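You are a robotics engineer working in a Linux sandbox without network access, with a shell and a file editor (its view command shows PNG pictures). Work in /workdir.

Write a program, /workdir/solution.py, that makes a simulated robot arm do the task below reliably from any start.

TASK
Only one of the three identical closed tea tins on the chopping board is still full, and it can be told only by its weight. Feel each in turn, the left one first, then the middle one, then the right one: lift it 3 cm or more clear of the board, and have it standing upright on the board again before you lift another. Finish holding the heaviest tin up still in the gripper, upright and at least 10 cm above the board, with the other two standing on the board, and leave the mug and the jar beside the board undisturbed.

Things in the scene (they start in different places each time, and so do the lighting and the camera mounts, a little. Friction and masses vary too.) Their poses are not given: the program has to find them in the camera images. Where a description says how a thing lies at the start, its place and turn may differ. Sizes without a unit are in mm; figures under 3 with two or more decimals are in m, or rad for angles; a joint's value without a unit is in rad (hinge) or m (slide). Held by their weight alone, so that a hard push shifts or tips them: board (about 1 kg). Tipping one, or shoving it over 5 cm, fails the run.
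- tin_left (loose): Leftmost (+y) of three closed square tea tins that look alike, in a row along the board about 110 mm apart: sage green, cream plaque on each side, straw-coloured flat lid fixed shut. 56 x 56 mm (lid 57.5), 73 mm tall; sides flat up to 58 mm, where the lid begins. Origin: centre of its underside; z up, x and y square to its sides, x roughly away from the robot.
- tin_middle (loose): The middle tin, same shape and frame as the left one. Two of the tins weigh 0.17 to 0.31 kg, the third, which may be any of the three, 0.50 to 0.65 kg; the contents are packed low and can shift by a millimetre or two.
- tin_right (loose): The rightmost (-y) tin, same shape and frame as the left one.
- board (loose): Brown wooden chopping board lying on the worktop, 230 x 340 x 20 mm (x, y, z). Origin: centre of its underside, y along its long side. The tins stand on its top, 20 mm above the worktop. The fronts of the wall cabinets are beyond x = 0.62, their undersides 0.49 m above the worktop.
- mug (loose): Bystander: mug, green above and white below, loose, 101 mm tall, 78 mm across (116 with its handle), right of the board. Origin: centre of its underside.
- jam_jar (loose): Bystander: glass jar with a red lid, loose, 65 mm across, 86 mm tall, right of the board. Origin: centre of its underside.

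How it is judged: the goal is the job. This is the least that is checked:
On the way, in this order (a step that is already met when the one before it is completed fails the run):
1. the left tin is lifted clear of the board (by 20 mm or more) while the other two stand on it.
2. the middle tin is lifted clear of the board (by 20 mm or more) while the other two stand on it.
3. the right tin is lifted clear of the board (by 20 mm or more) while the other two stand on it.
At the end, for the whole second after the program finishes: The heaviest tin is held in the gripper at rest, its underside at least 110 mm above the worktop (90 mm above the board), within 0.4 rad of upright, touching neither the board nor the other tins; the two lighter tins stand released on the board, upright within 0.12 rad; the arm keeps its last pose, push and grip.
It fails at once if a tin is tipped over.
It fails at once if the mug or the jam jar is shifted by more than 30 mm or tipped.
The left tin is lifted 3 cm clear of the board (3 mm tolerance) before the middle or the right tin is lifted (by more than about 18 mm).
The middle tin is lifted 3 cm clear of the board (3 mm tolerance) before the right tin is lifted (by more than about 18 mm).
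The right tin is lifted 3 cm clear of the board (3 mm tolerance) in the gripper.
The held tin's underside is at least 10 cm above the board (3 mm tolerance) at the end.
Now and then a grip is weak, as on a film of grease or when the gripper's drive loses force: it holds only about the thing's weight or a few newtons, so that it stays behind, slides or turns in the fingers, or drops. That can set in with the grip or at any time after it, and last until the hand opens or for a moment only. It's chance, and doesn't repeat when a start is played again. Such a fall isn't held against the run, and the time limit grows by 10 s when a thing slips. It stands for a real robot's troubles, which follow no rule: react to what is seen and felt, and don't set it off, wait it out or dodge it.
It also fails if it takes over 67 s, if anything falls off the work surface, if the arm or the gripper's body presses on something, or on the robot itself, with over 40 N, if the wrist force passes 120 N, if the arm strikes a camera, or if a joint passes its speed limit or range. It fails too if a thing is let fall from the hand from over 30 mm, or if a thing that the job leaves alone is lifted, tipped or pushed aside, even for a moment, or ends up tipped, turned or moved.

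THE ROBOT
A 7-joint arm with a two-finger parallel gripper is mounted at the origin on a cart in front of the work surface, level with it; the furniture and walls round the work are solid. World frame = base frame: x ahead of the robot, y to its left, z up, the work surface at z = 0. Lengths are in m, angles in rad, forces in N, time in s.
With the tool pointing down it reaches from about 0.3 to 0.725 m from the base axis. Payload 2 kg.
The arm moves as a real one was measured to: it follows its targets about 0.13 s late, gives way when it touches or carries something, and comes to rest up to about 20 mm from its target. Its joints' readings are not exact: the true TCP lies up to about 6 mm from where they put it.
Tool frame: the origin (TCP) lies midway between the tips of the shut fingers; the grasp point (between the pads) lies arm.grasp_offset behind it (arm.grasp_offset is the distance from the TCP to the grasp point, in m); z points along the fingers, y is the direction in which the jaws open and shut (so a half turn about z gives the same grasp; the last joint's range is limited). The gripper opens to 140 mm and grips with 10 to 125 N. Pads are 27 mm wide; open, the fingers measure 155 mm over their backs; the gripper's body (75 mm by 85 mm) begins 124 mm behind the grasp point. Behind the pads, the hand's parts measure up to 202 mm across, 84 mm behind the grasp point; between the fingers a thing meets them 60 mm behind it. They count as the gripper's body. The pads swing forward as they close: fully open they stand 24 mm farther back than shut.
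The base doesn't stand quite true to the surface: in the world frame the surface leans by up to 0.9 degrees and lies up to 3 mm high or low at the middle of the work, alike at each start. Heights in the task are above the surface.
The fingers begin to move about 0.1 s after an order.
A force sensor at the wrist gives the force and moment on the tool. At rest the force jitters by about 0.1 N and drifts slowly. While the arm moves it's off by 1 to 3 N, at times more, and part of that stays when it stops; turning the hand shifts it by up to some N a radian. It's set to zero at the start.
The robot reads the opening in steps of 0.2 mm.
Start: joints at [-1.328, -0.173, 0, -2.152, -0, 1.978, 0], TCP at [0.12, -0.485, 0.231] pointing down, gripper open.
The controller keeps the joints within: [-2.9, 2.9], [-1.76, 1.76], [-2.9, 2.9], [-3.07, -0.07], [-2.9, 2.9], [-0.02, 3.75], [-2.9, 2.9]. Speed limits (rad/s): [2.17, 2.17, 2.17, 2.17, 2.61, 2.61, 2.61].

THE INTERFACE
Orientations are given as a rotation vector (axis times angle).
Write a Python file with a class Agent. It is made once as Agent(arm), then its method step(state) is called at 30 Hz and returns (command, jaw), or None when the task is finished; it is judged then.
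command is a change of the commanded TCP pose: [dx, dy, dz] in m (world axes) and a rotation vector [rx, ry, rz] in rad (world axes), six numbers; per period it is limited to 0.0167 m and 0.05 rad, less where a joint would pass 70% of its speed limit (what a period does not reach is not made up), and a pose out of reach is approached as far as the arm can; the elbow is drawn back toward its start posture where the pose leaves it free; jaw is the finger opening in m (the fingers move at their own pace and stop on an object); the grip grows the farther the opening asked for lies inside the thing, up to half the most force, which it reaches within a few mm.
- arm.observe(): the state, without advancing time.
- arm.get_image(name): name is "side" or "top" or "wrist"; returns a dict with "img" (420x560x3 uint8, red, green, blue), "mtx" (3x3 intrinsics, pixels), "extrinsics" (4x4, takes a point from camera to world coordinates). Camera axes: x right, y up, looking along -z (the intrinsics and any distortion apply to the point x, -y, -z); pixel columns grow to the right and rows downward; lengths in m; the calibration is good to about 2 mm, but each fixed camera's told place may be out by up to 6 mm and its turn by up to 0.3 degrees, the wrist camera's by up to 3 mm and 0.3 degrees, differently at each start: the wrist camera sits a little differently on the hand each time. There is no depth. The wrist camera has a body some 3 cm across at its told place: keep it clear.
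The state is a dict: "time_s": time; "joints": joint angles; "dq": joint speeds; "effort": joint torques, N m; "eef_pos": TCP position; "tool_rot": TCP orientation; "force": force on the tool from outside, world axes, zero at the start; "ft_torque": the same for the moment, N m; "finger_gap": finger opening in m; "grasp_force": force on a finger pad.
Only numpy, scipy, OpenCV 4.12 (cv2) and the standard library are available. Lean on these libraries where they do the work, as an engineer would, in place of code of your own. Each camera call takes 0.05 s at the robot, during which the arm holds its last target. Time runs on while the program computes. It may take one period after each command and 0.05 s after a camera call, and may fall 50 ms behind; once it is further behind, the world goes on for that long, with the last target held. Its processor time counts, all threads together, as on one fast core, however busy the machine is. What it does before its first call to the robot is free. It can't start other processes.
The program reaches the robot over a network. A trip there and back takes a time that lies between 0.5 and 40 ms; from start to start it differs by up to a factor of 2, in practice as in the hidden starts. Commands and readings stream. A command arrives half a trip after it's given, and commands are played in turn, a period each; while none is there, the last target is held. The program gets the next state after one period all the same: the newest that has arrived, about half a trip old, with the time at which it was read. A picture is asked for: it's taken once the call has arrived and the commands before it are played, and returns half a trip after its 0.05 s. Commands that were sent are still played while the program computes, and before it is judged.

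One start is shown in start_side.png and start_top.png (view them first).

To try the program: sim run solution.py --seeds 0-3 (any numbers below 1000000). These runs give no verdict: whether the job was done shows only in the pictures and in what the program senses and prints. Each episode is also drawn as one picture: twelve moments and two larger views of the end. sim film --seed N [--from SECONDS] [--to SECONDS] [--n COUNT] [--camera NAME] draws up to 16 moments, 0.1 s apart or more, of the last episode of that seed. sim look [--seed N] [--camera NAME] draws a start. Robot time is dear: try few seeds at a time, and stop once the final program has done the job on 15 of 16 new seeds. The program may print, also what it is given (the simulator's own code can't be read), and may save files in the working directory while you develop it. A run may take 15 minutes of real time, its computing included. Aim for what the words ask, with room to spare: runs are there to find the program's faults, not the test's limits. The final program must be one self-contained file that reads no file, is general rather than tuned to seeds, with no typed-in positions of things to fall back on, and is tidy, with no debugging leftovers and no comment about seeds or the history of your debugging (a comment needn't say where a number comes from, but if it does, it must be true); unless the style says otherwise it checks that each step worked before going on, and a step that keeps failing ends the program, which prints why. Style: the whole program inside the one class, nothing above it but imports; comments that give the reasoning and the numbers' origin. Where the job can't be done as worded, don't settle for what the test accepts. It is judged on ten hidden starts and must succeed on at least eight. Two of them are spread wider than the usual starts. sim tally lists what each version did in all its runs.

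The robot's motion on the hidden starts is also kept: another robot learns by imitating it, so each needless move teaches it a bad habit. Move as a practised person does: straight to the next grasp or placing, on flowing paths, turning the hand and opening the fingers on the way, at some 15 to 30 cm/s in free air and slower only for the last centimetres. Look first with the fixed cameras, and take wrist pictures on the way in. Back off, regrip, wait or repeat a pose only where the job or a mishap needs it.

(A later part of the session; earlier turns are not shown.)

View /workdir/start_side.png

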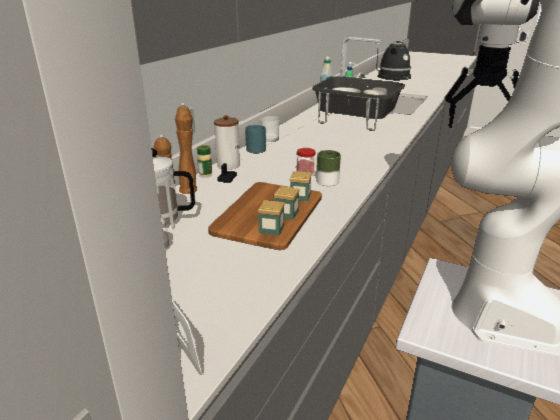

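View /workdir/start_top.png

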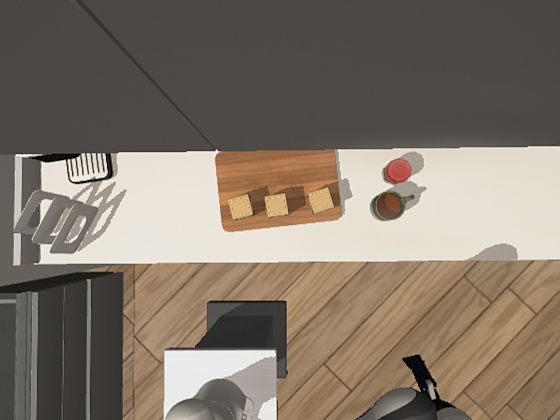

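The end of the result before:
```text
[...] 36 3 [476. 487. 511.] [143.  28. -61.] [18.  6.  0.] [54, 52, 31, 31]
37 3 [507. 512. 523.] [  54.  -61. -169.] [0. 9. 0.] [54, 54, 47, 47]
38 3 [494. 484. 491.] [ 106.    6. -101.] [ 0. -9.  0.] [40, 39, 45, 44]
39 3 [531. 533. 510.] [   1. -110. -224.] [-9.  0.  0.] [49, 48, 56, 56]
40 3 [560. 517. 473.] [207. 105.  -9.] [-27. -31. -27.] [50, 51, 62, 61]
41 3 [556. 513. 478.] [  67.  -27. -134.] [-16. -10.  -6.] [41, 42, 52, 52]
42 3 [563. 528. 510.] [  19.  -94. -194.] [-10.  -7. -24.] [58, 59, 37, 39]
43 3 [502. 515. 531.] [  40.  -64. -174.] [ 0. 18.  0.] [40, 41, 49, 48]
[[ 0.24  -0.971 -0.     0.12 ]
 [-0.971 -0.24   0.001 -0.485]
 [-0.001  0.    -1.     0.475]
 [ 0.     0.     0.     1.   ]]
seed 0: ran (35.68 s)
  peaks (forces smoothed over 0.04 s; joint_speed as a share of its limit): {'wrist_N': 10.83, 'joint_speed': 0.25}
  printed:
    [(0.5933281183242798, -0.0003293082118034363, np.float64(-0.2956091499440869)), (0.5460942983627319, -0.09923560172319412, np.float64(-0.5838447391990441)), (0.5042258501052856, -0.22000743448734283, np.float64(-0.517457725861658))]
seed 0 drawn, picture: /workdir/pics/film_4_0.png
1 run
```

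View /workdir/pics/film_4_0.png

```bash
cd /workdir; cat > an.py <<'E'
import pickle,glob,cv2,numpy as np,sys
from scipy.spatial.transform import Rotation as Rot
np.set_printoptions(precision=2,suppress=True,linewidth=200)
log,ims=pickle.load(open(sorted(glob.glob('data/e_*'))[-1],'rb'))
for l in log[::4]:
    R=Rot.from_euler('xyz',[np.pi,-.35,l['yaw']]); 
    print('%5.2f %-5s'%(l['time_s'],l['tag']),(l['ref']*1000).round().astype(int),'e-cmd',((l['eef_pos']-l['cmd'])*1000).round(1),'rot',np.degrees((Rot.from_rotvec(l['tool_rot'])*R.inv()).as_rotvec()).round(1),'F',l['force'].round(1),'g%.1f %.0f'%(l['finger_gap']*1000,l['grasp_force']))
o=[cv2.putText(d['img'][...,::-1].copy(),d['tag'],(5,20),0,.7,(0,0,255),2) for d in ims[1:13]]
cv2.imwrite('m.png',np.vstack([np.hstack(o[i:i+3]) for i in range(0,12,3)]))
E
python3 an.py
```

View /workdir/m.png

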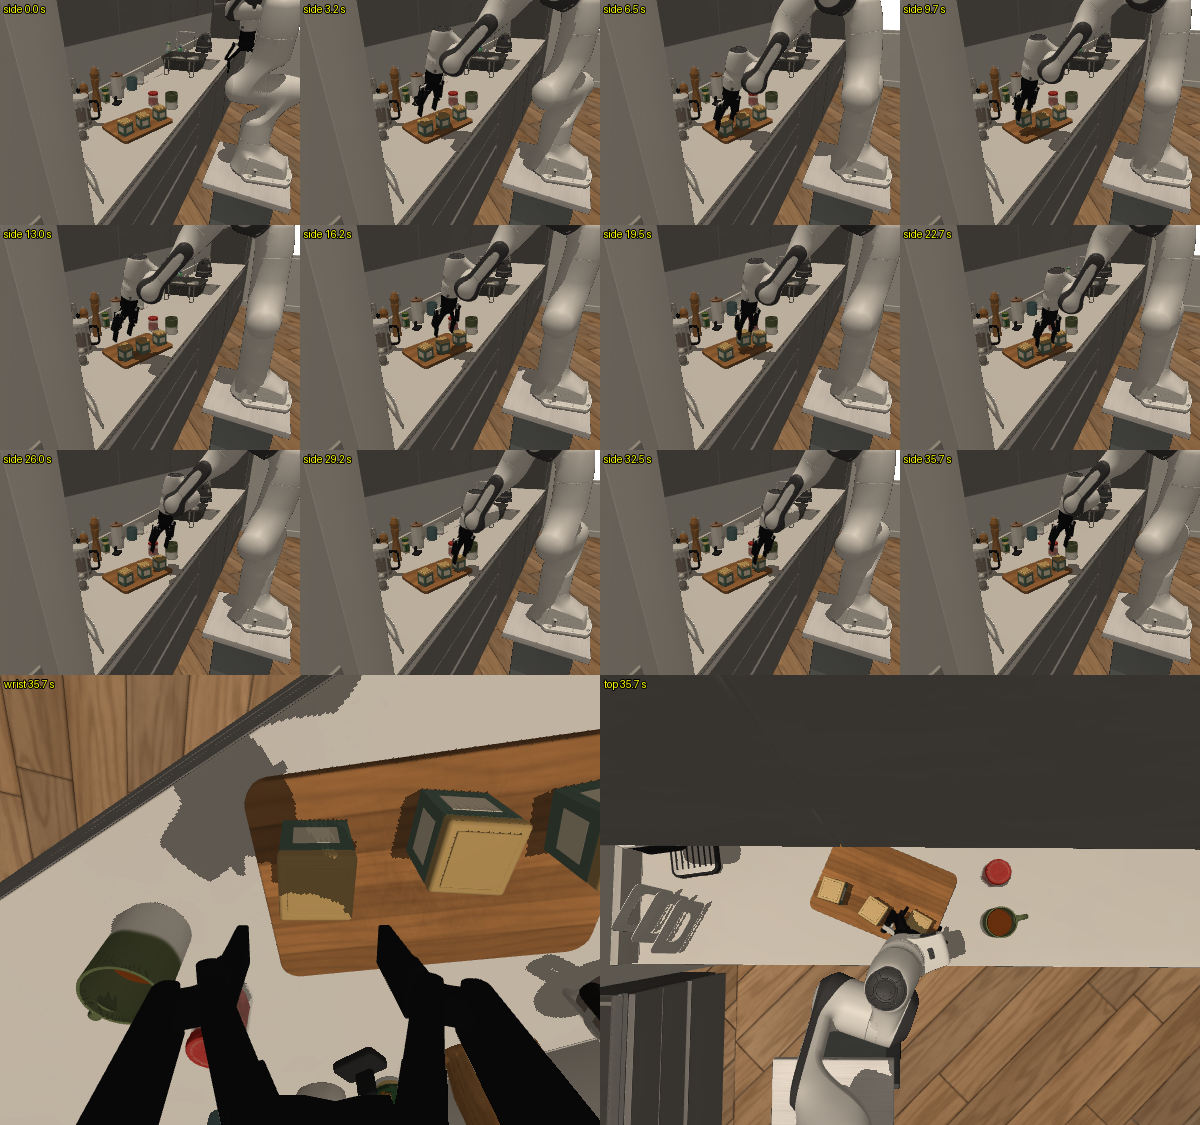

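```text
 0.00 go0   [ 120 -485  231] e-cmd [-0.2 -0.2 -0. ] rot [19.5  4.8 -0. ] F [0. 0. 0.] g140.0 0
 0.19 go0   [ 124 -480  231] e-cmd [-4.  -4.7 -0.2] rot [19.5  4.9 -0.5] F [-0.2  0.1 -0. ] g135.9 0
 0.33 go0   [ 133 -470  231] e-cmd [-11.2 -13.7  -1.4] rot [19.5  5.2 -1.4] F [-0.8 -0.4  0.6] g103.1 0
 0.46 go0   [ 146 -455  232] e-cmd [-17.6 -23.7  -4.6] rot [19.7  5.8 -2.2] F [-0.8 -0.6  0.2] g84.0 0
 0.59 go0   [ 163 -436  233] e-cmd [-22.5 -32.7  -6.9] rot [19.5  6.7 -2.7] F [-2.6 -0.3 -1.5] g84.0 0
 0.72 go0   [ 183 -412  233] e-cmd [-26.6 -39.9  -6.7] rot [18.6  7.7 -2.9] F [-2.5 -2.3 -0.5] g84.0 0
 0.86 go0   [ 207 -385  234] e-cmd [-29.2 -44.3  -4.9] rot [17.5  8.3 -3.1] F [-0.1 -2.6 -0.3] g84.0 0
 0.99 go0   [ 232 -356  234] e-cmd [-31.2 -46.9  -2.8] rot [16.2  8.8 -3.3] F [-1.6  0.5 -1. ] g84.0 0
 1.12 go0   [ 260 -325  233] e-cmd [-32.9 -48.1  -0.9] rot [14.7  9.2 -3.6] F [-1.8  1.1 -0.2] g84.0 0
 1.26 go0   [ 290 -293  231] e-cmd [-34.4 -48.2   0.9] rot [13.   9.4 -3.9] F [-2.9  0.1 -0.4] g84.0 0
 1.39 go0   [ 321 -260  227] e-cmd [-36.  -47.7   2.8] rot [11.3  9.5 -4.1] F [-1.9  1.8 -1. ] g84.0 0
 1.52 go0   [ 352 -228  222] e-cmd [-37.5 -46.5   5.2] rot [ 9.5  9.3 -4.2] F [-3.5  1.4  0.1] g84.0 0
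 1.66 go0   [ 384 -196  214] e-cmd [-38.8 -44.8   7.8] rot [ 7.7  8.9 -4.3] F [-1.9 -0.2  0.7] g84.0 0
 1.79 go0   [ 416 -165  205] e-cmd [-40.6 -43.   11.2] rot [ 5.8  8.1 -4.3] F [-4.6  0.4 -1.9] g84.0 0
 1.99 go0   [ 447 -136  194] e-cmd [-37.1 -31.2  13.8] rot [ 3.4  6.9 -3.3] F [-3.2  0.7 -1. ] g84.0 0
 2.12 go0   [ 477 -109  183] e-cmd [-45.1 -39.3  19.5] rot [ 2.1  5.8 -4. ] F [-5.3 -0.8  0.1] g84.0 0
 2.26 go0   [505 -84 171] e-cmd [-46.5 -38.6  19.3] rot [ 1.5  4.5 -4.1] F [-2.9 -0.1  0.5] g84.0 0
 2.45 go0   [530 -62 161] e-cmd [-36.9 -22.8  11.3] rot [ 1.2  3.4 -2.8] F [-4.   1.3 -2.6] g84.0 0
 2.58 go0   [552 -43 151] e-cmd [-39.9 -27.   12.5] rot [ 0.6  2.9 -3.1] F [-4.9 -1.6 -1. ] g84.0 0
 2.72 go0   [571 -27 143] e-cmd [-37.5 -27.8  13.1] rot [-0.1  2.1 -2.8] F [-3.5  0.7 -3.5] g84.0 0
 2.85 go0   [585 -14 136] e-cmd [-32.3 -23.3  10.9] rot [-0.5  1.5 -2.2] F [-3.5 -2.6 -0.7] g84.0 0
 3.04 go0   [595  -6 132] e-cmd [-22.3 -13.2   4. ] rot [-0.2  1.1 -1.1] F [-4.4 -1.6 -0.7] g84.0 0
 3.17 go0   [599  -2 130] e-cmd [-16.8  -9.    1.5] rot [-0.2  0.8 -0.5] F [-4.6 -1.8 -2.6] g84.0 0
 3.31 go0   [599  -2 130] e-cmd [-10.7  -2.8  -1.3] rot [-0.   0.7  0.1] F [-3.7 -2.1 -2. ] g84.0 0
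 3.44 go0   [599  -2 130] e-cmd [-8.3 -0.6 -2.6] rot [0.1 0.8 0.4] F [-4.8 -1.7 -1.5] g84.0 0
 3.58 go0   [599  -2 130] e-cmd [-7.7 -0.9 -2.4] rot [0.1 0.7 0.4] F [-4.9 -1.7 -1.6] g84.0 0
 3.71 go0   [599  -2 130] e-cmd [-7.5 -1.1 -2.1] rot [0.1 0.7 0.5] F [-5.  -1.8 -1.8] g84.0 0
 3.84 go0   [599  -2 130] e-cmd [-7.4 -1.  -1.8] rot [0.1 0.7 0.5] F [-4.8 -1.7 -1.7] g84.0 0
 3.98 servo [599  -2 130] e-cmd [-8.8 -1.  -1.9] rot [0.2 0.6 0.5] F [-5.  -1.7 -1.8] g84.0 0
 4.11 servo [599  -2 130] e-cmd [-11.2  -1.4  -2. ] rot [0.1 0.6 0.5] F [-4.9 -1.7 -1.6] g84.0 0
 4.24 servo [599  -2 130] e-cmd [-11.3  -1.3  -1. ] rot [0.1 0.4 0.5] F [-4.6 -2.  -1.3] g84.0 0
 4.38 servo [599  -2 130] e-cmd [-9.7 -0.8 -0.2] rot [0.1 0.3 0.5] F [-5.3 -1.3 -1.9] g84.0 0
 4.51 servo [599  -2 130] e-cmd [-7.9 -0.3 -0.3] rot [0.2 0.3 0.6] F [-4.4 -1.8 -1.9] g84.0 0
 4.64 servo [599  -2 130] e-cmd [-6.6  0.  -1.1] rot [0.3 0.3 0.6] F [-4.4 -1.8 -1.8] g84.0 0
 4.78 servo [599  -2 130] e-cmd [-6.1  0.1 -1.9] rot [0.3 0.3 0.5] F [-5.  -2.  -1.8] g84.0 0
 4.91 servo [599  -2 130] e-cmd [-5.6  0.2 -2.2] rot [0.3 0.3 0.5] F [-4.7 -1.8 -1.7] g84.0 0
 5.10 down  [599  -2 126] e-cmd [-5.6  0.2  2.3] rot [0.4 0.3 0.5] F [-4.9 -1.7 -1.8] g84.0 0
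 5.23 down  [599  -2 114] e-cmd [-5.8 -0.3 12.7] rot [0.2 0.4 0.5] F [-4.6 -2.4 -1.1] g84.0 0
 5.37 down  [599  -2  99] e-cmd [-5.4 -1.4 22.6] rot [-0.   0.5  0.5] F [-5.1 -1.7 -0.6] g84.0 0
 5.56 down  [599  -2  82] e-cmd [-3.8 -1.5 21.3] rot [-0.   0.6  0.4] F [-4.4 -1.5 -0.3] g84.0 0
 5.69 down  [599  -2  68] e-cmd [-3.  -2.1 21.9] rot [-0.1  0.6  0.4] F [-4.1 -1.7 -0. ] g84.0 0
 5.83 down  [599  -2  58] e-cmd [-3.  -2.4 16.5] rot [-0.1  0.7  0.4] F [-4.3 -2.6 -1.4] g84.0 0
 5.96 down  [599  -2  55] e-cmd [-3.3 -2.1  5.6] rot [0.  0.8 0.4] F [-3.6 -1.7 -1.6] g84.0 0
 6.09 down  [599  -2  55] e-cmd [-3.8 -1.3 -2.3] rot [0.2 1.  0.4] F [-4.4 -1.1 -2.6] g84.0 0
 6.22 down  [599  -2  55] e-cmd [-3.7 -1.1 -3.5] rot [0.2 1.  0.4] F [-4.8 -2.  -1.6] g84.0 0
 6.36 down  [599  -2  55] e-cmd [-3.4 -0.9 -3.4] rot [0.1 0.9 0.5] F [-4.5 -1.5 -1.9] g84.0 0
 6.49 down  [599  -2  55] e-cmd [-3.2 -1.1 -3.4] rot [0.  0.9 0.5] F [-4.8 -1.5 -1.9] g84.0 0
 6.69 close [599  -2  55] e-cmd [-3.  -1.4 -3.4] rot [-0.1  0.8  0.5] F [-4.4 -1.5 -1.6] g84.0 0
 6.83 close [599  -2  55] e-cmd [-2.9 -1.6 -3.4] rot [-0.1  0.8  0.5] F [-4.5 -1.5 -1.7] g63.8 0
 6.96 close [599  -2  55] e-cmd [-2.2 -1.9 -2.9] rot [-0.1  0.7  0.5] F [-5.6 -1.9 -2.1] g54.5 64
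 7.09 close [599  -2  55] e-cmd [-2.2 -1.9 -3. ] rot [-0.2  0.7  0.6] F [-5.5 -1.3 -0.1] g54.5 64
 7.22 close [599  -2  55] e-cmd [-2.  -1.9 -3. ] rot [-0.3  0.7  0.6] F [-5.5 -1.3  0.2] g54.5 64
 7.36 close [599  -2  55] e-cmd [-1.9 -1.9 -2.9] rot [-0.3  0.6  0.6] F [-5.4 -1.4  0.2] g54.5 64
 7.49 close [599  -2  55] e-cmd [-1.7 -1.9 -2.9] rot [-0.4  0.6  0.7] F [-5.4 -1.3  0.2] g54.5 64
 7.62 close [599  -2  55] e-cmd [-1.6 -1.9 -2.9] rot [-0.4  0.6  0.7] F [-5.3 -1.2 -0.2] g54.5 64
 7.76 close [599  -2  55] e-cmd [-1.5 -1.9 -2.8] rot [-0.5  0.6  0.7] F [-5.1 -1.  -0.1] g54.5 64
 7.96 up    [599  -2  58] e-cmd [-1.4 -1.9 -5.8] rot [-0.5  0.5  0.7] F [-5.2 -1.1  0.1] g54.5 64
 8.09 up    [599  -2  69] e-cmd [ -1.3  -1.9 -16.9] rot [-0.5  0.5  0.7] F [-4.9 -1.4 -2. ] g54.5 64
 8.22 up    [599  -2  84] e-cmd [ -0.8  -1.3 -31. ] rot [-0.1  0.5  0.1] F [-5.  -1.2 -3.9] g54.5 64
 8.36 up    [599  -2  99] e-cmd [  0.6  -1.4 -37.6] rot [ 0.1  0.4 -0.1] F [-5.1 -3.6 -4.3] g54.5 64
 8.49 up    [599  -2 109] e-cmd [  2.5  -2.5 -31.8] rot [ 0.   0.3 -0.2] F [-4.9 -1.4 -2.8] g54.5 64
 8.62 hold  [599  -2 110] e-cmd [  3.2  -3.  -17.7] rot [-0.2  0.  -0.2] F [-4.4 -3.5 -3.8] g54.5 64
 8.76 hold  [599  -2 110] e-cmd [ 3.  -2.8 -9.3] rot [-0.3 -0.1 -0.2] F [-3.5 -1.3 -2.8] g54.5 64
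 8.89 hold  [599  -2 110] e-cmd [ 2.7 -2.3 -8.4] rot [-0.3 -0.1 -0.2] F [-4.6 -1.8 -3.6] g54.5 64
 9.03 hold  [599  -2 110] e-cmd [ 2.4 -2.2 -8.6] rot [-0.3 -0.1 -0.2] F [-4.6 -1.8 -3.5] g54.5 64
 9.16 hold  [599  -2 110] e-cmd [ 2.3 -2.3 -8.6] rot [-0.4 -0.  -0.2] F [-4.6 -1.7 -3.7] g54.5 64
 9.29 hold  [599  -2 110] e-cmd [ 2.3 -2.4 -8.6] rot [-0.4 -0.  -0.2] F [-4.6 -1.8 -3.7] g54.5 64
 9.43 hold  [599  -2 110] e-cmd [ 2.3 -2.4 -8.6] rot [-0.4 -0.  -0.2] F [-4.6 -1.8 -3.6] g54.5 64
 9.56 hold  [599  -2 110] e-cmd [ 2.3 -2.4 -8.7] rot [-0.4 -0.  -0.2] F [-4.6 -1.7 -3.6] g54.5 64
 9.69 hold  [599  -2 110] e-cmd [ 2.3 -2.4 -8.7] rot [-0.4 -0.  -0.2] F [-4.6 -1.7 -3.7] g54.5 64
 9.88 put   [599  -2 109] e-cmd [ 2.3 -2.4 -7.8] rot [-0.4 -0.  -0.2] F [-4.6 -1.9 -3.7] g54.5 64
10.02 put   [599  -2 103] e-cmd [ 2.3 -2.4 -1.7] rot [-0.4 -0.  -0.2] F [-4.7 -1.8 -3.6] g54.5 64
10.15 put   [599  -2  93] e-cmd [ 1.1 -2.6  7.2] rot [-0.4  0.1 -0.2] F [-4.2 -0.8 -3.5] g54.5 64
10.28 put   [599  -2  81] e-cmd [-2.7 -2.7 13.5] rot [-0.4  0.6 -0.2] F [-5.3 -2.6 -3.2] g54.5 63
10.42 put   [599  -2  69] e-cmd [-5.  -1.7 14.9] rot [-0.1  0.9 -0.1] F [-4.8 -1.1 -2.5] g54.5 63
10.55 put   [599  -2  60] e-cmd [-5.8 -1.1 11.3] rot [0.1 1.1 0.2] F [-4.2 -2.1 -2.8] g54.5 63
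10.68 put   [599  -2  55] e-cmd [-5.9 -1.4  3.8] rot [0.1 1.2 0.3] F [-3.9 -2.2 -2.3] g54.5 63
10.82 put   [599  -2  55] e-cmd [-4.7 -1.1 -3. ] rot [0.2 1.1 0.4] F [-3.4 -2.7 -2.4] g54.5 63
10.95 put   [599  -2  55] e-cmd [-4.1 -1.1 -3. ] rot [0.2 1.  0.4] F [-4.7 -1.8 -2.6] g54.5 63
11.08 put   [599  -2  55] e-cmd [-4.1 -1.1 -3. ] rot [0.2 1.  0.4] F [-4.7 -1.8 -3.1] g54.5 63
11.22 put   [599  -2  55] e-cmd [-4.1 -1.  -3. ] rot [0.1 1.  0.4] F [-4.9 -1.6 -3.3] g54.5 63
11.35 open  [599  -2  55] e-cmd [-4.1 -1.  -3. ] rot [0.1 1.  0.4] F [-4.9 -1.7 -3.2] g54.5 63
11.48 open  [599  -2  55] e-cmd [-4.1 -1.  -3. ] rot [0.1 1.  0.5] F [-4.9 -1.5 -2.2] g58.7 0
11.62 open  [599  -2  55] e-cmd [-3.6 -0.9 -2.7] rot [0.1 0.9 0.5] F [-5.  -1.7 -1.4] g83.8 0
11.75 open  [599  -2  55] e-cmd [-3.4 -1.  -2.6] rot [0.1 0.8 0.5] F [-4.7 -1.8 -1.4] g84.0 0
11.88 open  [599  -2  55] e-cmd [-3.4 -1.1 -2.6] rot [0.1 0.8 0.5] F [-4.8 -1.7 -1.7] g84.0 0
12.02 open  [599  -2  55] e-cmd [-3.3 -1.2 -2.6] rot [0.  0.8 0.5] F [-4.6 -1.7 -1.7] g84.0 0
12.15 rise  [599  -2  55] e-cmd [-3.3 -1.2 -3. ] rot [0.  0.8 0.5] F [-4.5 -1.6 -1.6] g84.0 0
12.34 rise  [599  -2  66] e-cmd [ -3.3  -1.2 -13.3] rot [0.  0.8 0.5] F [-4.6 -1.5 -1.6] g84.0 0
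12.47 rise  [599  -2  85] e-cmd [ -1.8  -1.2 -30.3] rot [0.  0.6 0.5] F [-5.5 -1.1 -2.1] g84.0 0
12.61 rise  [599  -2 106] e-cmd [  2.7  -2.4 -41. ] rot [-0.1  0.1  0.2] F [-5.3  0.1 -2.6] g84.0 0
12.74 rise  [599  -2 123] e-cmd [  5.6  -4.6 -38.5] rot [-0.2 -0.1 -0.2] F [-5.  -2.4 -1.2] g84.0 0
12.88 rise  [599  -2 130] e-cmd [  6.8  -5.7 -22.6] rot [-0.4 -0.4 -0.3] F [-5.  -1.6 -1. ] g84.0 0
13.01 go1   [597  -7 130] e-cmd [ 8.5 -1.  -6.5] rot [-0.5 -0.6  0.4] F [-4.3 -2.7 -0.5] g84.0 0
13.14 go1   [591 -20 130] e-cmd [13.2 10.7 -1.9] rot [-0.7 -0.6  2.4] F [-4.4 -1.8 -1. ] g84.0 0
13.28 go1   [582 -37 130] e-cmd [19.  23.2 -3.9] rot [-0.6 -0.2  4.5] F [-5.  -0.1 -2.9] g84.0 0
13.47 go1   [573 -57 130] e-cmd [20.  21.4 -8.2] rot [-0.1  0.1  4.2] F [-5.6 -1.6 -0.8] g84.0 0
13.60 go1   [564 -76 130] e-cmd [22.4 25.8 -8.7] rot [0.3 0.2 4.9] F [-4.1 -0.6 -3.2] g84.0 0
13.73 go1   [556 -92 130] e-cmd [21.5 25.  -8.4] rot [0.5 0.2 4.6] F [-4.9 -0.5 -1.4] g84.0 0
13.87 go1   [ 552 -101  130] e-cmd [17.5 17.2 -7.8] rot [0.5 0.2 3.4] F [-5.  -1.3 -1.3] g84.0 0
14.00 go1   [ 551 -103  130] e-cmd [11.7  6.5 -7.3] rot [0.6 0.2 1.7] F [-4.4 -0.8 -0.2] g84.0 0
14.13 go1   [ 551 -103  130] e-cmd [ 8.9  2.3 -7. ] rot [0.6 0.2 1. ] F [-4.  -1.  -1.6] g84.0 0
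14.27 go1   [ 551 -103  130] e-cmd [ 8.4  2.2 -7.1] rot [0.7 0.2 0.8] F [-3.7 -0.8 -1.6] g84.0 0
14.40 go1   [ 551 -103  130] e-cmd [ 8.3  2.3 -7.1] rot [0.7 0.2 0.8] F [-3.5 -0.8 -1.6] g84.0 0
14.53 go1   [ 551 -103  130] e-cmd [ 8.3  2.3 -7.1] rot [0.7 0.2 0.8] F [-3.5 -0.7 -1.4] g84.0 0
14.67 servo [ 551 -103  130] e-cmd [ 9.9  2.7 -7.7] rot [0.7 0.2 0.8] F [-3.7 -0.9 -1.5] g84.0 0
14.80 servo [ 551 -103  130] e-cmd [ 15.5   3.6 -10.1] rot [0.7 0.2 0.8] F [-3.4 -0.7 -1.4] g84.0 0
14.93 servo [ 551 -103  130] e-cmd [ 17.9   3.4 -11.8] rot [0.7 0.2 0.7] F [-3.3 -1.1 -2.1] g84.0 0
15.07 servo [ 551 -103  130] e-cmd [ 16.7   2.3 -11.4] rot [0.7 0.2 0.4] F [-3.8 -0.7 -1. ] g84.0 0
15.20 servo [ 551 -103  130] e-cmd [13.6  1.6 -9.1] rot [0.7 0.1 0.3] F [-3.5 -1.2 -1.5] g84.0 0
15.33 servo [ 551 -103  130] e-cmd [10.3  1.7 -6.6] rot [0.6 0.  0.3] F [-4.  -0.7 -2. ] g84.0 0
15.47 servo [ 551 -103  130] e-cmd [ 7.8  2.1 -5.2] rot [ 0.6 -0.   0.3] F [-3.8 -0.9 -1.7] g84.0 0
15.60 servo [ 551 -103  130] e-cmd [ 6.   2.3 -4.9] rot [0.6 0.1 0.3] F [-3.4 -1.3 -1.7] g84.0 0
15.80 down  [ 551 -103  127] e-cmd [ 5.6  2.2 -2.2] rot [0.6 0.1 0.3] F [-3.3 -0.8 -1.9] g84.0 0
15.93 down  [ 551 -103  117] e-cmd [4.9 2.1 7.1] rot [0.6 0.2 0.3] F [-3.1 -0.7 -1.8] g84.0 0
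16.07 down  [ 551 -103  103] e-cmd [ 1.2  2.1 17.7] rot [0.5 0.5 0.4] F [-2.9 -1.2 -0.8] g84.0 0
16.27 down  [ 551 -103   86] e-cmd [-2.8  1.4 19.4] rot [0.3 0.6 0.5] F [-3.4 -1.6 -1.8] g84.0 0
16.40 down  [ 551 -103   71] e-cmd [-3.3  0.8 22.8] rot [0.1 0.6 0.5] F [-4.9 -1.8 -0.6] g84.0 0
16.53 down  [ 551 -103   59] e-cmd [-3.3  0.2 19.7] rot [-0.   0.6  0.4] F [-4.   0.1 -1. ] g84.0 0
16.67 down  [ 551 -103   55] e-cmd [-3.5  0.1  9.7] rot [-0.   0.7  0.4] F [-3.7 -0.3 -1.1] g84.0 0
16.80 down  [ 551 -103   55] e-cmd [-4.1  0.7 -0.4] rot [0.2 0.9 0.4] F [-3.1 -0.5 -2.4] g84.0 0
16.93 down  [ 551 -103   55] e-cmd [-4.4  1.1 -3.4] rot [0.2 1.  0.4] F [-3.1 -1.1 -1.9] g84.0 0
17.07 down  [ 551 -103   55] e-cmd [-4.1  1.3 -3.3] rot [0.3 1.  0.4] F [-3.3 -1.2 -1.4] g84.0 0
17.20 down  [ 551 -103   55] e-cmd [-4.   1.3 -3.2] rot [0.3 1.  0.4] F [-3.3 -1.1 -1.3] g84.0 0
17.39 close [ 551 -103   55] e-cmd [-4.   1.3 -3.2] rot [0.3 1.  0.4] F [-3.3 -1.1 -1.3] g84.0 0
17.52 close [ 551 -103   55] e-cmd [-4.   1.3 -3.2] rot [0.3 1.  0.4] F [-3.4 -1.1 -1.6] g72.0 0
17.66 close [ 551 -103   55] e-cmd [-1.8  2.2 -1.9] rot [0.3 0.6 0.5] F [-3.6 -0.4 -1.8] g54.0 65
17.79 close [ 551 -103   55] e-cmd [-1.9  2.2 -1.9] rot [0.3 0.6 0.5] F [-4.1 -0.5 -0.9] g54.0 65
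17.93 close [ 551 -103   55] e-cmd [-1.8  2.2 -1.9] rot [0.3 0.6 0.5] F [-4.1 -0.4 -0.8] g54.0 65
18.06 close [ 551 -103   55] e-cmd [-1.9  2.2 -1.9] rot [0.3 0.6 0.5] F [-4.1 -0.5 -0.9] g54.0 65
18.19 close [ 551 -103   55] e-cmd [-1.8  2.2 -1.9] rot [0.3 0.6 0.5] F [-4.1 -0.5 -0.7] g54.0 65
18.32 close [ 551 -103   55] e-cmd [-1.8  2.2 -1.9] rot [0.3 0.6 0.5] F [-4.1 -0.5 -0.7] g54.0 65
18.46 close [ 551 -103   55] e-cmd [-1.8  2.2 -1.9] rot [0.3 0.6 0.5] F [-4.1 -0.5 -0.8] g54.0 65
18.65 up    [ 551 -103   56] e-cmd [-1.9  2.2 -3.3] rot [0.3 0.6 0.5] F [-4.  -0.4 -0.8] g54.0 65
18.78 up    [ 551 -103   66] e-cmd [ -1.8   2.2 -12.8] rot [0.3 0.6 0.5] F [-4.1 -0.4 -0.7] g54.0 65
18.92 up    [ 551 -103   81] e-cmd [ -1.8   2.1 -27.3] rot [0.3 0.6 0.5] F [-3.  -0.5 -6.1] g54.0 64
19.05 up    [ 551 -103   96] e-cmd [ -3.9   1.1 -41.1] rot [0.4 1.1 0. ] F [-3.9 -1.2 -8.3] g54.0 64
19.18 up    [ 551 -103  107] e-cmd [ -4.5  -0.5 -43. ] rot [ 0.4  1.4 -0.2] F [-4.9 -0.9 -7. ] g54.0 64
19.32 hold  [ 551 -103  110] e-cmd [ -2.9  -2.3 -31.2] rot [ 0.2  1.3 -0.3] F [-3.8 -1.8 -7.1] g54.0 64
19.45 hold  [ 551 -103  110] e-cmd [ -2.2  -3.2 -20. ] rot [-0.1  0.9 -0.3] F [-4.1 -0.2 -6.1] g54.0 64
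19.58 hold  [ 551 -103  110] e-cmd [ -2.2  -3.1 -16.7] rot [-0.2  0.8 -0.3] F [-2.9 -0.5 -6.4] g54.0 64
19.72 hold  [ 551 -103  110] e-cmd [ -2.7  -2.8 -17. ] rot [-0.2  0.9 -0.3] F [-3.4 -0.6 -6.7] g54.0 64
19.85 hold  [ 551 -103  110] e-cmd [ -2.8  -2.5 -17.1] rot [-0.1  1.  -0.3] F [-3.4 -0.8 -7.1] g54.0 64
19.98 hold  [ 551 -103  110] e-cmd [ -2.8  -2.1 -17.1] rot [-0.1  1.  -0.3] F [-3.3 -0.8 -6.9] g54.0 64
20.12 hold  [ 551 -103  110] e-cmd [ -2.8  -1.7 -17.2] rot [-0.1  1.  -0.3] F [-3.2 -0.6 -6.8] g54.0 64
20.25 hold  [ 551 -103  110] e-cmd [ -2.7  -1.4 -17.2] rot [-0.1  1.  -0.3] F [-3.4 -0.6 -6.9] g54.0 64
20.38 hold  [ 551 -103  110] e-cmd [ -2.7  -1.1 -17.2] rot [-0.1  1.  -0.3] F [-3.2 -0.7 -6.9] g54.0 64
20.52 put   [ 551 -103  110] e-cmd [ -2.7  -0.8 -17. ] rot [-0.1  1.  -0.3] F [-3.3 -0.8 -7. ] g54.0 64
20.71 put   [ 551 -103  105] e-cmd [ -2.7  -0.4 -12.3] rot [-0.1  1.  -0.3] F [-3.  -0.7 -7.3] g54.0 64
20.84 put   [ 551 -103   96] e-cmd [-3.2 -0.1 -3.5] rot [-0.1  1.  -0.2] F [-2.9 -0.9 -6.4] g54.0 64
20.98 put   [ 551 -103   84] e-cmd [-6.6  0.7  4.3] rot [ 0.   1.4 -0.2] F [-2.7 -1.6 -7. ] g54.0 64
21.11 put   [ 551 -103   72] e-cmd [-9.6  2.   7.6] rot [ 0.3  1.8 -0. ] F [-2.  -0.3 -5.7] g54.0 64
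21.24 put   [ 551 -103   62] e-cmd [-10.8   2.    5.7] rot [0.3 1.9 0.2] F [-2.3 -1.  -6.3] g54.0 64
21.38 put   [ 551 -103   56] e-cmd [-11.3   1.7  -0.8] rot [0.3 2.  0.3] F [-4.  -0.6 -7. ] g54.0 64
21.51 put   [ 551 -103   55] e-cmd [-6.7  1.4 -1.8] rot [0.3 1.2 0.3] F [-4.4 -0.3 -2.7] g54.0 65
21.64 put   [ 551 -103   55] e-cmd [-6.2  1.2 -1.8] rot [0.2 1.1 0.3] F [-4.5  0.  -2.4] g54.0 65
21.77 put   [ 551 -103   55] e-cmd [-6.2  1.2 -1.8] rot [0.2 1.1 0.3] F [-4.3 -0.2 -2.8] g54.0 65
21.91 put   [ 551 -103   55] e-cmd [-6.2  1.2 -1.8] rot [0.2 1.1 0.3] F [-4.2 -0.1 -2.7] g54.0 65
22.04 put   [ 551 -103   55] e-cmd [-6.2  1.2 -1.8] rot [0.2 1.1 0.3] F [-4.3 -0.1 -2.7] g54.0 65
22.18 open  [ 551 -103   55] e-cmd [-6.2  1.2 -1.8] rot [0.2 1.1 0.3] F [-4.3 -0.1 -2.7] g54.0 65
22.31 open  [ 551 -103   55] e-cmd [-5.6  1.5 -1.8] rot [0.2 1.  0.4] F [-3.5 -0.2 -1.7] g82.1 0
22.44 open  [ 551 -103   55] e-cmd [-5.2  1.6 -1.5] rot [0.2 0.9 0.4] F [-3.6 -0.3 -1.8] g84.0 0
22.57 open  [ 551 -103   55] e-cmd [-5.2  1.7 -1.5] rot [0.2 0.9 0.4] F [-3.6 -0.4 -1.7] g84.0 0
22.71 open  [ 551 -103   55] e-cmd [-5.1  1.7 -1.5] rot [0.2 0.9 0.4] F [-3.4 -0.4 -1.8] g84.0 0
22.84 open  [ 551 -103   55] e-cmd [-5.1  1.7 -1.5] rot [0.2 0.9 0.4] F [-3.4 -0.5 -1.8] g84.0 0
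23.03 rise  [ 551 -103   62] e-cmd [-5.1  1.7 -8.6] rot [0.2 0.9 0.4] F [-3.6 -0.5 -1.8] g84.0 0
23.17 rise  [ 551 -103   79] e-cmd [ -4.1   1.5 -25. ] rot [0.2 0.8 0.4] F [-4.6 -0.1 -2.4] g84.0 0
23.30 rise  [ 551 -103  100] e-cmd [  0.5  -0.4 -39. ] rot [0.2 0.3 0.1] F [-3.7 -0.5 -1.8] g84.0 0
23.43 rise  [ 551 -103  119] e-cmd [  3.7  -4.3 -41. ] rot [ 0.1  0.2 -0.2] F [-3.4 -0.7 -1. ] g84.0 0
23.57 rise  [ 551 -103  130] e-cmd [  5.7  -6.2 -28.5] rot [-0.2 -0.  -0.3] F [-1.6 -0.8 -1.4] g84.0 0
23.70 go2   [ 550 -106  130] e-cmd [  6.9  -2.7 -10.4] rot [-0.4 -0.4 -0.4] F [-5.3 -0.5 -0.2] g84.0 0
23.83 go2   [ 545 -119  130] e-cmd [10.6 10.1 -2.5] rot [-0.6 -0.5 -0.6] F [-2.7 -0.3 -1. ] g84.0 0
23.97 go2   [ 538 -139  130] e-cmd [15.7 25.3 -2.8] rot [-0.5 -0.2 -0.8] F [-2.3 -0.1 -1.9] g84.0 0
24.10 go2   [ 530 -163  130] e-cmd [17.  31.7 -5.5] rot [-0.5  0.5 -1. ] F [-3.4  1.5 -1.8] g84.0 0
24.30 go2   [ 522 -186  130] e-cmd [14.1 22.3 -7.3] rot [-0.6  1.1 -1.3] F [-2.9 -0.6 -2. ] g84.0 0
24.43 go2   [ 515 -206  130] e-cmd [14.3 23.6 -7.5] rot [-0.5  1.2 -1.2] F [-4.5 -1.4 -0.7] g84.0 0
24.57 go2   [ 511 -220  130] e-cmd [11.1 15.7 -7.1] rot [-0.4  1.2 -1. ] F [-3. -1. -0.] g84.0 0
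24.70 go2   [ 509 -223  130] e-cmd [ 5.7  1.9 -6.8] rot [-0.5  1.2 -0.7] F [-5.1 -1.9 -1.6] g84.0 0
24.83 go2   [ 509 -223  130] e-cmd [ 2.7 -5.5 -6.7] rot [-0.5  1.2 -0.5] F [-4.  -1.2 -2.1] g84.0 0
24.97 go2   [ 509 -223  130] e-cmd [ 2.6 -5.6 -6.8] rot [-0.5  1.2 -0.5] F [-4.1 -0.8 -1.6] g84.0 0
25.10 go2   [ 509 -223  130] e-cmd [ 3.  -4.4 -7. ] rot [-0.4  1.2 -0.4] F [-3.9 -0.8 -1.9] g84.0 0
25.23 go2   [ 509 -223  130] e-cmd [ 3.4 -3.4 -7. ] rot [-0.3  1.2 -0.3] F [-3.6 -1.3 -1.7] g84.0 0
25.37 go2   [ 509 -223  130] e-cmd [ 3.4 -3.3 -6.9] rot [-0.3  1.2 -0.3] F [-3.9 -0.9 -1.7] g84.0 0
25.50 servo [ 509 -223  130] e-cmd [ 1.2 -5.5 -7. ] rot [-0.3  1.1 -0.3] F [-3.8 -1.1 -1.8] g84.0 0
25.63 servo [ 509 -223  130] e-cmd [-0.2 -6.  -7. ] rot [-0.3  1.1 -0.2] F [-4.  -1.4 -1.7] g84.0 0
25.77 servo [ 509 -223  130] e-cmd [-0.5 -4.3 -6.9] rot [-0.3  1.1 -0. ] F [-3.7 -0.7 -0.7] g84.0 0
25.90 servo [ 509 -223  130] e-cmd [-0.6 -2.  -6.8] rot [-0.3  1.1  0.1] F [-3.9 -0.8 -1.7] g84.0 0
26.03 servo [ 509 -223  130] e-cmd [-1.  -0.7 -6.6] rot [-0.3  1.1  0.2] F [-3.8 -1.1 -1.1] g84.0 0
26.17 servo [ 509 -223  130] e-cmd [-1.7 -0.2 -6.4] rot [-0.3  1.   0.1] F [-3.8 -1.1 -1.5] g84.0 0
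26.30 servo [ 509 -223  130] e-cmd [-2.5 -0.2 -6.1] rot [-0.3  1.  -0. ] F [-3.8 -1.  -1.7] g84.0 0
26.50 down  [ 509 -223  129] e-cmd [-2.7 -0.2 -4.6] rot [-0.3  0.9 -0.2] F [-4.  -1.2 -1.4] g84.0 0
26.63 down  [ 509 -223  121] e-cmd [-2.5 -0.3  3.9] rot [-0.3  0.9 -0.2] F [-4.2 -0.9 -1.6] g84.0 0
26.77 down  [ 509 -223  107] e-cmd [-1.7 -0.5 17.1] rot [-0.4  0.6 -0.2] F [-4.  -1.7 -1.1] g84.0 0
26.96 down  [ 509 -223   90] e-cmd [-2.1  0.4 20.2] rot [-0.3  0.4 -0. ] F [-4.2 -1.5 -1.1] g84.0 0
27.09 down  [ 509 -223   74] e-cmd [-2.6  1.  22.8] rot [-0.2  0.5  0. ] F [-2.4 -1.2 -2.2] g84.0 0
27.23 down  [ 509 -223   62] e-cmd [-2.3  1.3 20.8] rot [-0.   0.4  0.1] F [-3.7 -1.2 -1.5] g84.0 0
27.36 down  [ 509 -223   55] e-cmd [-2.3  1.6 12.4] rot [0.1 0.5 0.2] F [-4.4 -0.5 -2.6] g84.0 0
27.49 down  [ 509 -223   55] e-cmd [-2.3  1.7  1.6] rot [0.3 0.6 0.2] F [-3.9 -0.3 -1.2] g84.0 0
27.62 down  [ 509 -223   55] e-cmd [-2.5  1.9 -2.9] rot [0.3 0.7 0.3] F [-4.  -0.8 -1.7] g84.0 0
27.76 down  [ 509 -223   55] e-cmd [-2.2  1.9 -3. ] rot [0.3 0.7 0.3] F [-4.  -0.7 -1.5] g84.0 0
27.89 down  [ 509 -223   55] e-cmd [-2.1  2.  -2.9] rot [0.3 0.7 0.3] F [-4.1 -0.9 -1.6] g84.0 0
28.02 close [ 509 -223   55] e-cmd [-2.   2.  -2.9] rot [0.3 0.7 0.3] F [-4.1 -0.8 -1.6] g84.0 0
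28.22 close [ 509 -223   55] e-cmd [-2.1  1.9 -2.9] rot [0.3 0.6 0.3] F [-4.1 -0.8 -1.7] g80.0 0
28.35 close [ 509 -223   55] e-cmd [-1.2  1.2 -2. ] rot [0.3 0.5 0.3] F [-2.3 -0.7 -2.3] g54.2 63
28.48 close [ 509 -223   55] e-cmd [-1.3  1.4 -2.3] rot [0.3 0.5 0.3] F [-3.9 -0.9 -1.5] g54.2 64
28.62 close [ 509 -223   55] e-cmd [-1.3  1.4 -2.3] rot [0.3 0.5 0.3] F [-3.7 -1.  -1.4] g54.2 64
28.75 close [ 509 -223   55] e-cmd [-1.3  1.4 -2.3] rot [0.3 0.5 0.3] F [-3.8 -1.  -1.4] g54.2 64
28.88 close [ 509 -223   55] e-cmd [-1.3  1.4 -2.3] rot [0.3 0.5 0.3] F [-3.7 -1.1 -1.2] g54.2 64
29.02 close [ 509 -223   55] e-cmd [-1.3  1.4 -2.3] rot [0.3 0.5 0.3] F [-3.7 -1.  -1.1] g54.2 64
29.15 close [ 509 -223   55] e-cmd [-1.3  1.4 -2.3] rot [0.3 0.5 0.3] F [-3.7 -1.1 -1.2] g54.2 64
29.28 up    [ 509 -223   55] e-cmd [-1.3  1.4 -2.7] rot [0.3 0.5 0.3] F [-3.8 -1.1 -1.3] g54.2 64
29.48 up    [ 509 -223   63] e-cmd [ -1.3   1.4 -10.2] rot [0.3 0.5 0.3] F [-3.7 -1.1 -1.1] g54.2 64
29.61 up    [ 509 -223   77] e-cmd [ -1.2   1.4 -23.8] rot [0.3 0.5 0.3] F [-3.7 -0.7 -4.6] g54.2 64
29.74 up    [ 509 -223   92] e-cmd [ -1.2   1.6 -36.8] rot [0.3 0.7 0.3] F [-3.5 -0.2 -5.6] g54.2 63
29.88 up    [ 509 -223  105] e-cmd [ -0.3   0.5 -38.5] rot [0.1 0.9 0.2] F [-3.3 -0.5 -6. ] g54.2 63
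30.01 up    [ 509 -223  110] e-cmd [  1.   -0.9 -27.6] rot [-0.   0.7 -0.1] F [-3.1 -0.7 -5.1] g54.2 63
30.14 hold  [ 509 -223  110] e-cmd [  1.3  -1.1 -14.9] rot [-0.2  0.5 -0.2] F [-4.5 -1.1 -2.1] g54.2 63
30.27 hold  [ 509 -223  110] e-cmd [  1.1  -0.8 -10.3] rot [-0.2  0.4 -0.2] F [-3.6 -0.8 -3.8] g54.2 63
30.41 hold  [ 509 -223  110] e-cmd [  0.8  -0.5 -10.5] rot [-0.2  0.4 -0.2] F [-3.3 -1.  -4.4] g54.2 63
30.54 hold  [ 509 -223  110] e-cmd [  0.7  -0.4 -10.6] rot [-0.2  0.5 -0.2] F [-3.5 -1.  -4.3] g54.2 63
30.68 hold  [ 509 -223  110] e-cmd [  0.6  -0.5 -10.6] rot [-0.2  0.5 -0.2] F [-3.5 -1.  -4.4] g54.2 63
30.81 hold  [ 509 -223  110] e-cmd [  0.6  -0.5 -10.6] rot [-0.2  0.5 -0.2] F [-3.6 -0.9 -4.2] g54.2 63
30.94 hold  [ 509 -223  110] e-cmd [  0.6  -0.5 -10.6] rot [-0.2  0.5 -0.2] F [-3.6 -1.  -4.2] g54.2 63
31.07 hold  [ 509 -223  110] e-cmd [  0.6  -0.5 -10.6] rot [-0.2  0.5 -0.2] F [-3.5 -1.  -4.3] g54.2 63
31.21 hold  [ 509 -223  110] e-cmd [  0.6  -0.5 -10.6] rot [-0.2  0.5 -0.2] F [-3.5 -0.9 -4.3] g54.2 63
31.41 put   [ 509 -223  107] e-cmd [ 0.6 -0.5 -7.4] rot [-0.2  0.5 -0.2] F [-3.5 -0.9 -4.2] g54.2 63
31.54 put   [ 509 -223   98] e-cmd [ 0.4 -0.4  0.8] rot [-0.2  0.5 -0.2] F [-3.2 -1.  -3.5] g54.2 63
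31.68 put   [ 509 -223   87] e-cmd [-2.2  0.6  9.1] rot [-0.1  0.8 -0.2] F [-3.  -0.7 -3.6] g54.2 63
31.81 put   [ 509 -223   75] e-cmd [-4.8  2.1 13.7] rot [ 0.1  1.  -0.1] F [-3.4 -0.9 -3.3] g54.2 63
31.94 put   [ 509 -223   64] e-cmd [-5.7  3.2 12.8] rot [ 0.3  1.  -0.1] F [-4.1 -1.5 -4.6] g54.2 63
32.08 put   [ 509 -223   57] e-cmd [-6.1  3.8  7.1] rot [ 0.6  1.1 -0. ] F [-3.8 -0.3 -4.1] g54.2 63
32.21 put   [ 509 -223   55] e-cmd [-5.9  4.1 -1.7] rot [ 0.8  1.2 -0. ] F [-3.6 -1.2 -4.9] g54.2 63
32.34 put   [ 509 -223   55] e-cmd [-2.8  2.9 -2.2] rot [0.6 0.6 0.1] F [-4.  -0.5 -1.9] g54.2 64
32.48 put   [ 509 -223   55] e-cmd [-2.8  2.9 -2.2] rot [0.6 0.6 0.1] F [-4.  -0.7 -2. ] g54.2 64
32.61 put   [ 509 -223   55] e-cmd [-2.8  2.9 -2.2] rot [0.6 0.6 0.1] F [-4.  -0.7 -2. ] g54.2 64
32.74 put   [ 509 -223   55] e-cmd [-2.8  2.9 -2.2] rot [0.6 0.6 0.1] F [-4.1 -0.6 -2.1] g54.2 64
32.88 open  [ 509 -223   55] e-cmd [-2.8  2.9 -2.2] rot [0.6 0.6 0.1] F [-4.  -0.7 -2.1] g54.2 64
33.01 open  [ 509 -223   55] e-cmd [-2.7  2.9 -2.2] rot [0.6 0.6 0.1] F [-4.1 -0.8 -1.3] g74.4 0
33.14 open  [ 509 -223   55] e-cmd [-2.4  2.9 -2. ] rot [0.6 0.5 0.1] F [-3.7 -0.6 -1.5] g84.0 0
33.27 open  [ 509 -223   55] e-cmd [-2.4  2.9 -2. ] rot [0.6 0.5 0.1] F [-3.7 -0.7 -1.3] g84.0 0
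33.41 open  [ 509 -223   55] e-cmd [-2.4  2.9 -2. ] rot [0.6 0.5 0.1] F [-3.7 -0.7 -1.4] g84.0 0
33.54 open  [ 509 -223   55] e-cmd [-2.4  2.9 -2. ] rot [0.6 0.5 0.1] F [-3.9 -0.7 -1.4] g84.0 0
33.74 rise  [ 509 -223   59] e-cmd [-2.4  2.9 -6.2] rot [0.6 0.5 0.1] F [-3.9 -0.8 -1.5] g84.0 0
33.88 rise  [ 509 -223   74] e-cmd [ -2.2   2.8 -21.3] rot [0.5 0.5 0.1] F [-3.8 -1.  -1.4] g84.0 0
34.01 rise  [ 509 -223   95] e-cmd [  1.    1.3 -36.9] rot [0.4 0.2 0.1] F [-3.7 -1.2 -1.2] g84.0 0
34.14 rise  [ 509 -223  115] e-cmd [  3.4  -1.4 -42.3] rot [ 0.1  0.2 -0. ] F [-2.9 -1.9 -2.3] g84.0 0
34.27 rise  [ 509 -223  128] e-cmd [  4.9  -4.  -33. ] rot [-0.2  0.2 -0.2] F [-3.5 -1.3 -1.6] g84.0 0
```

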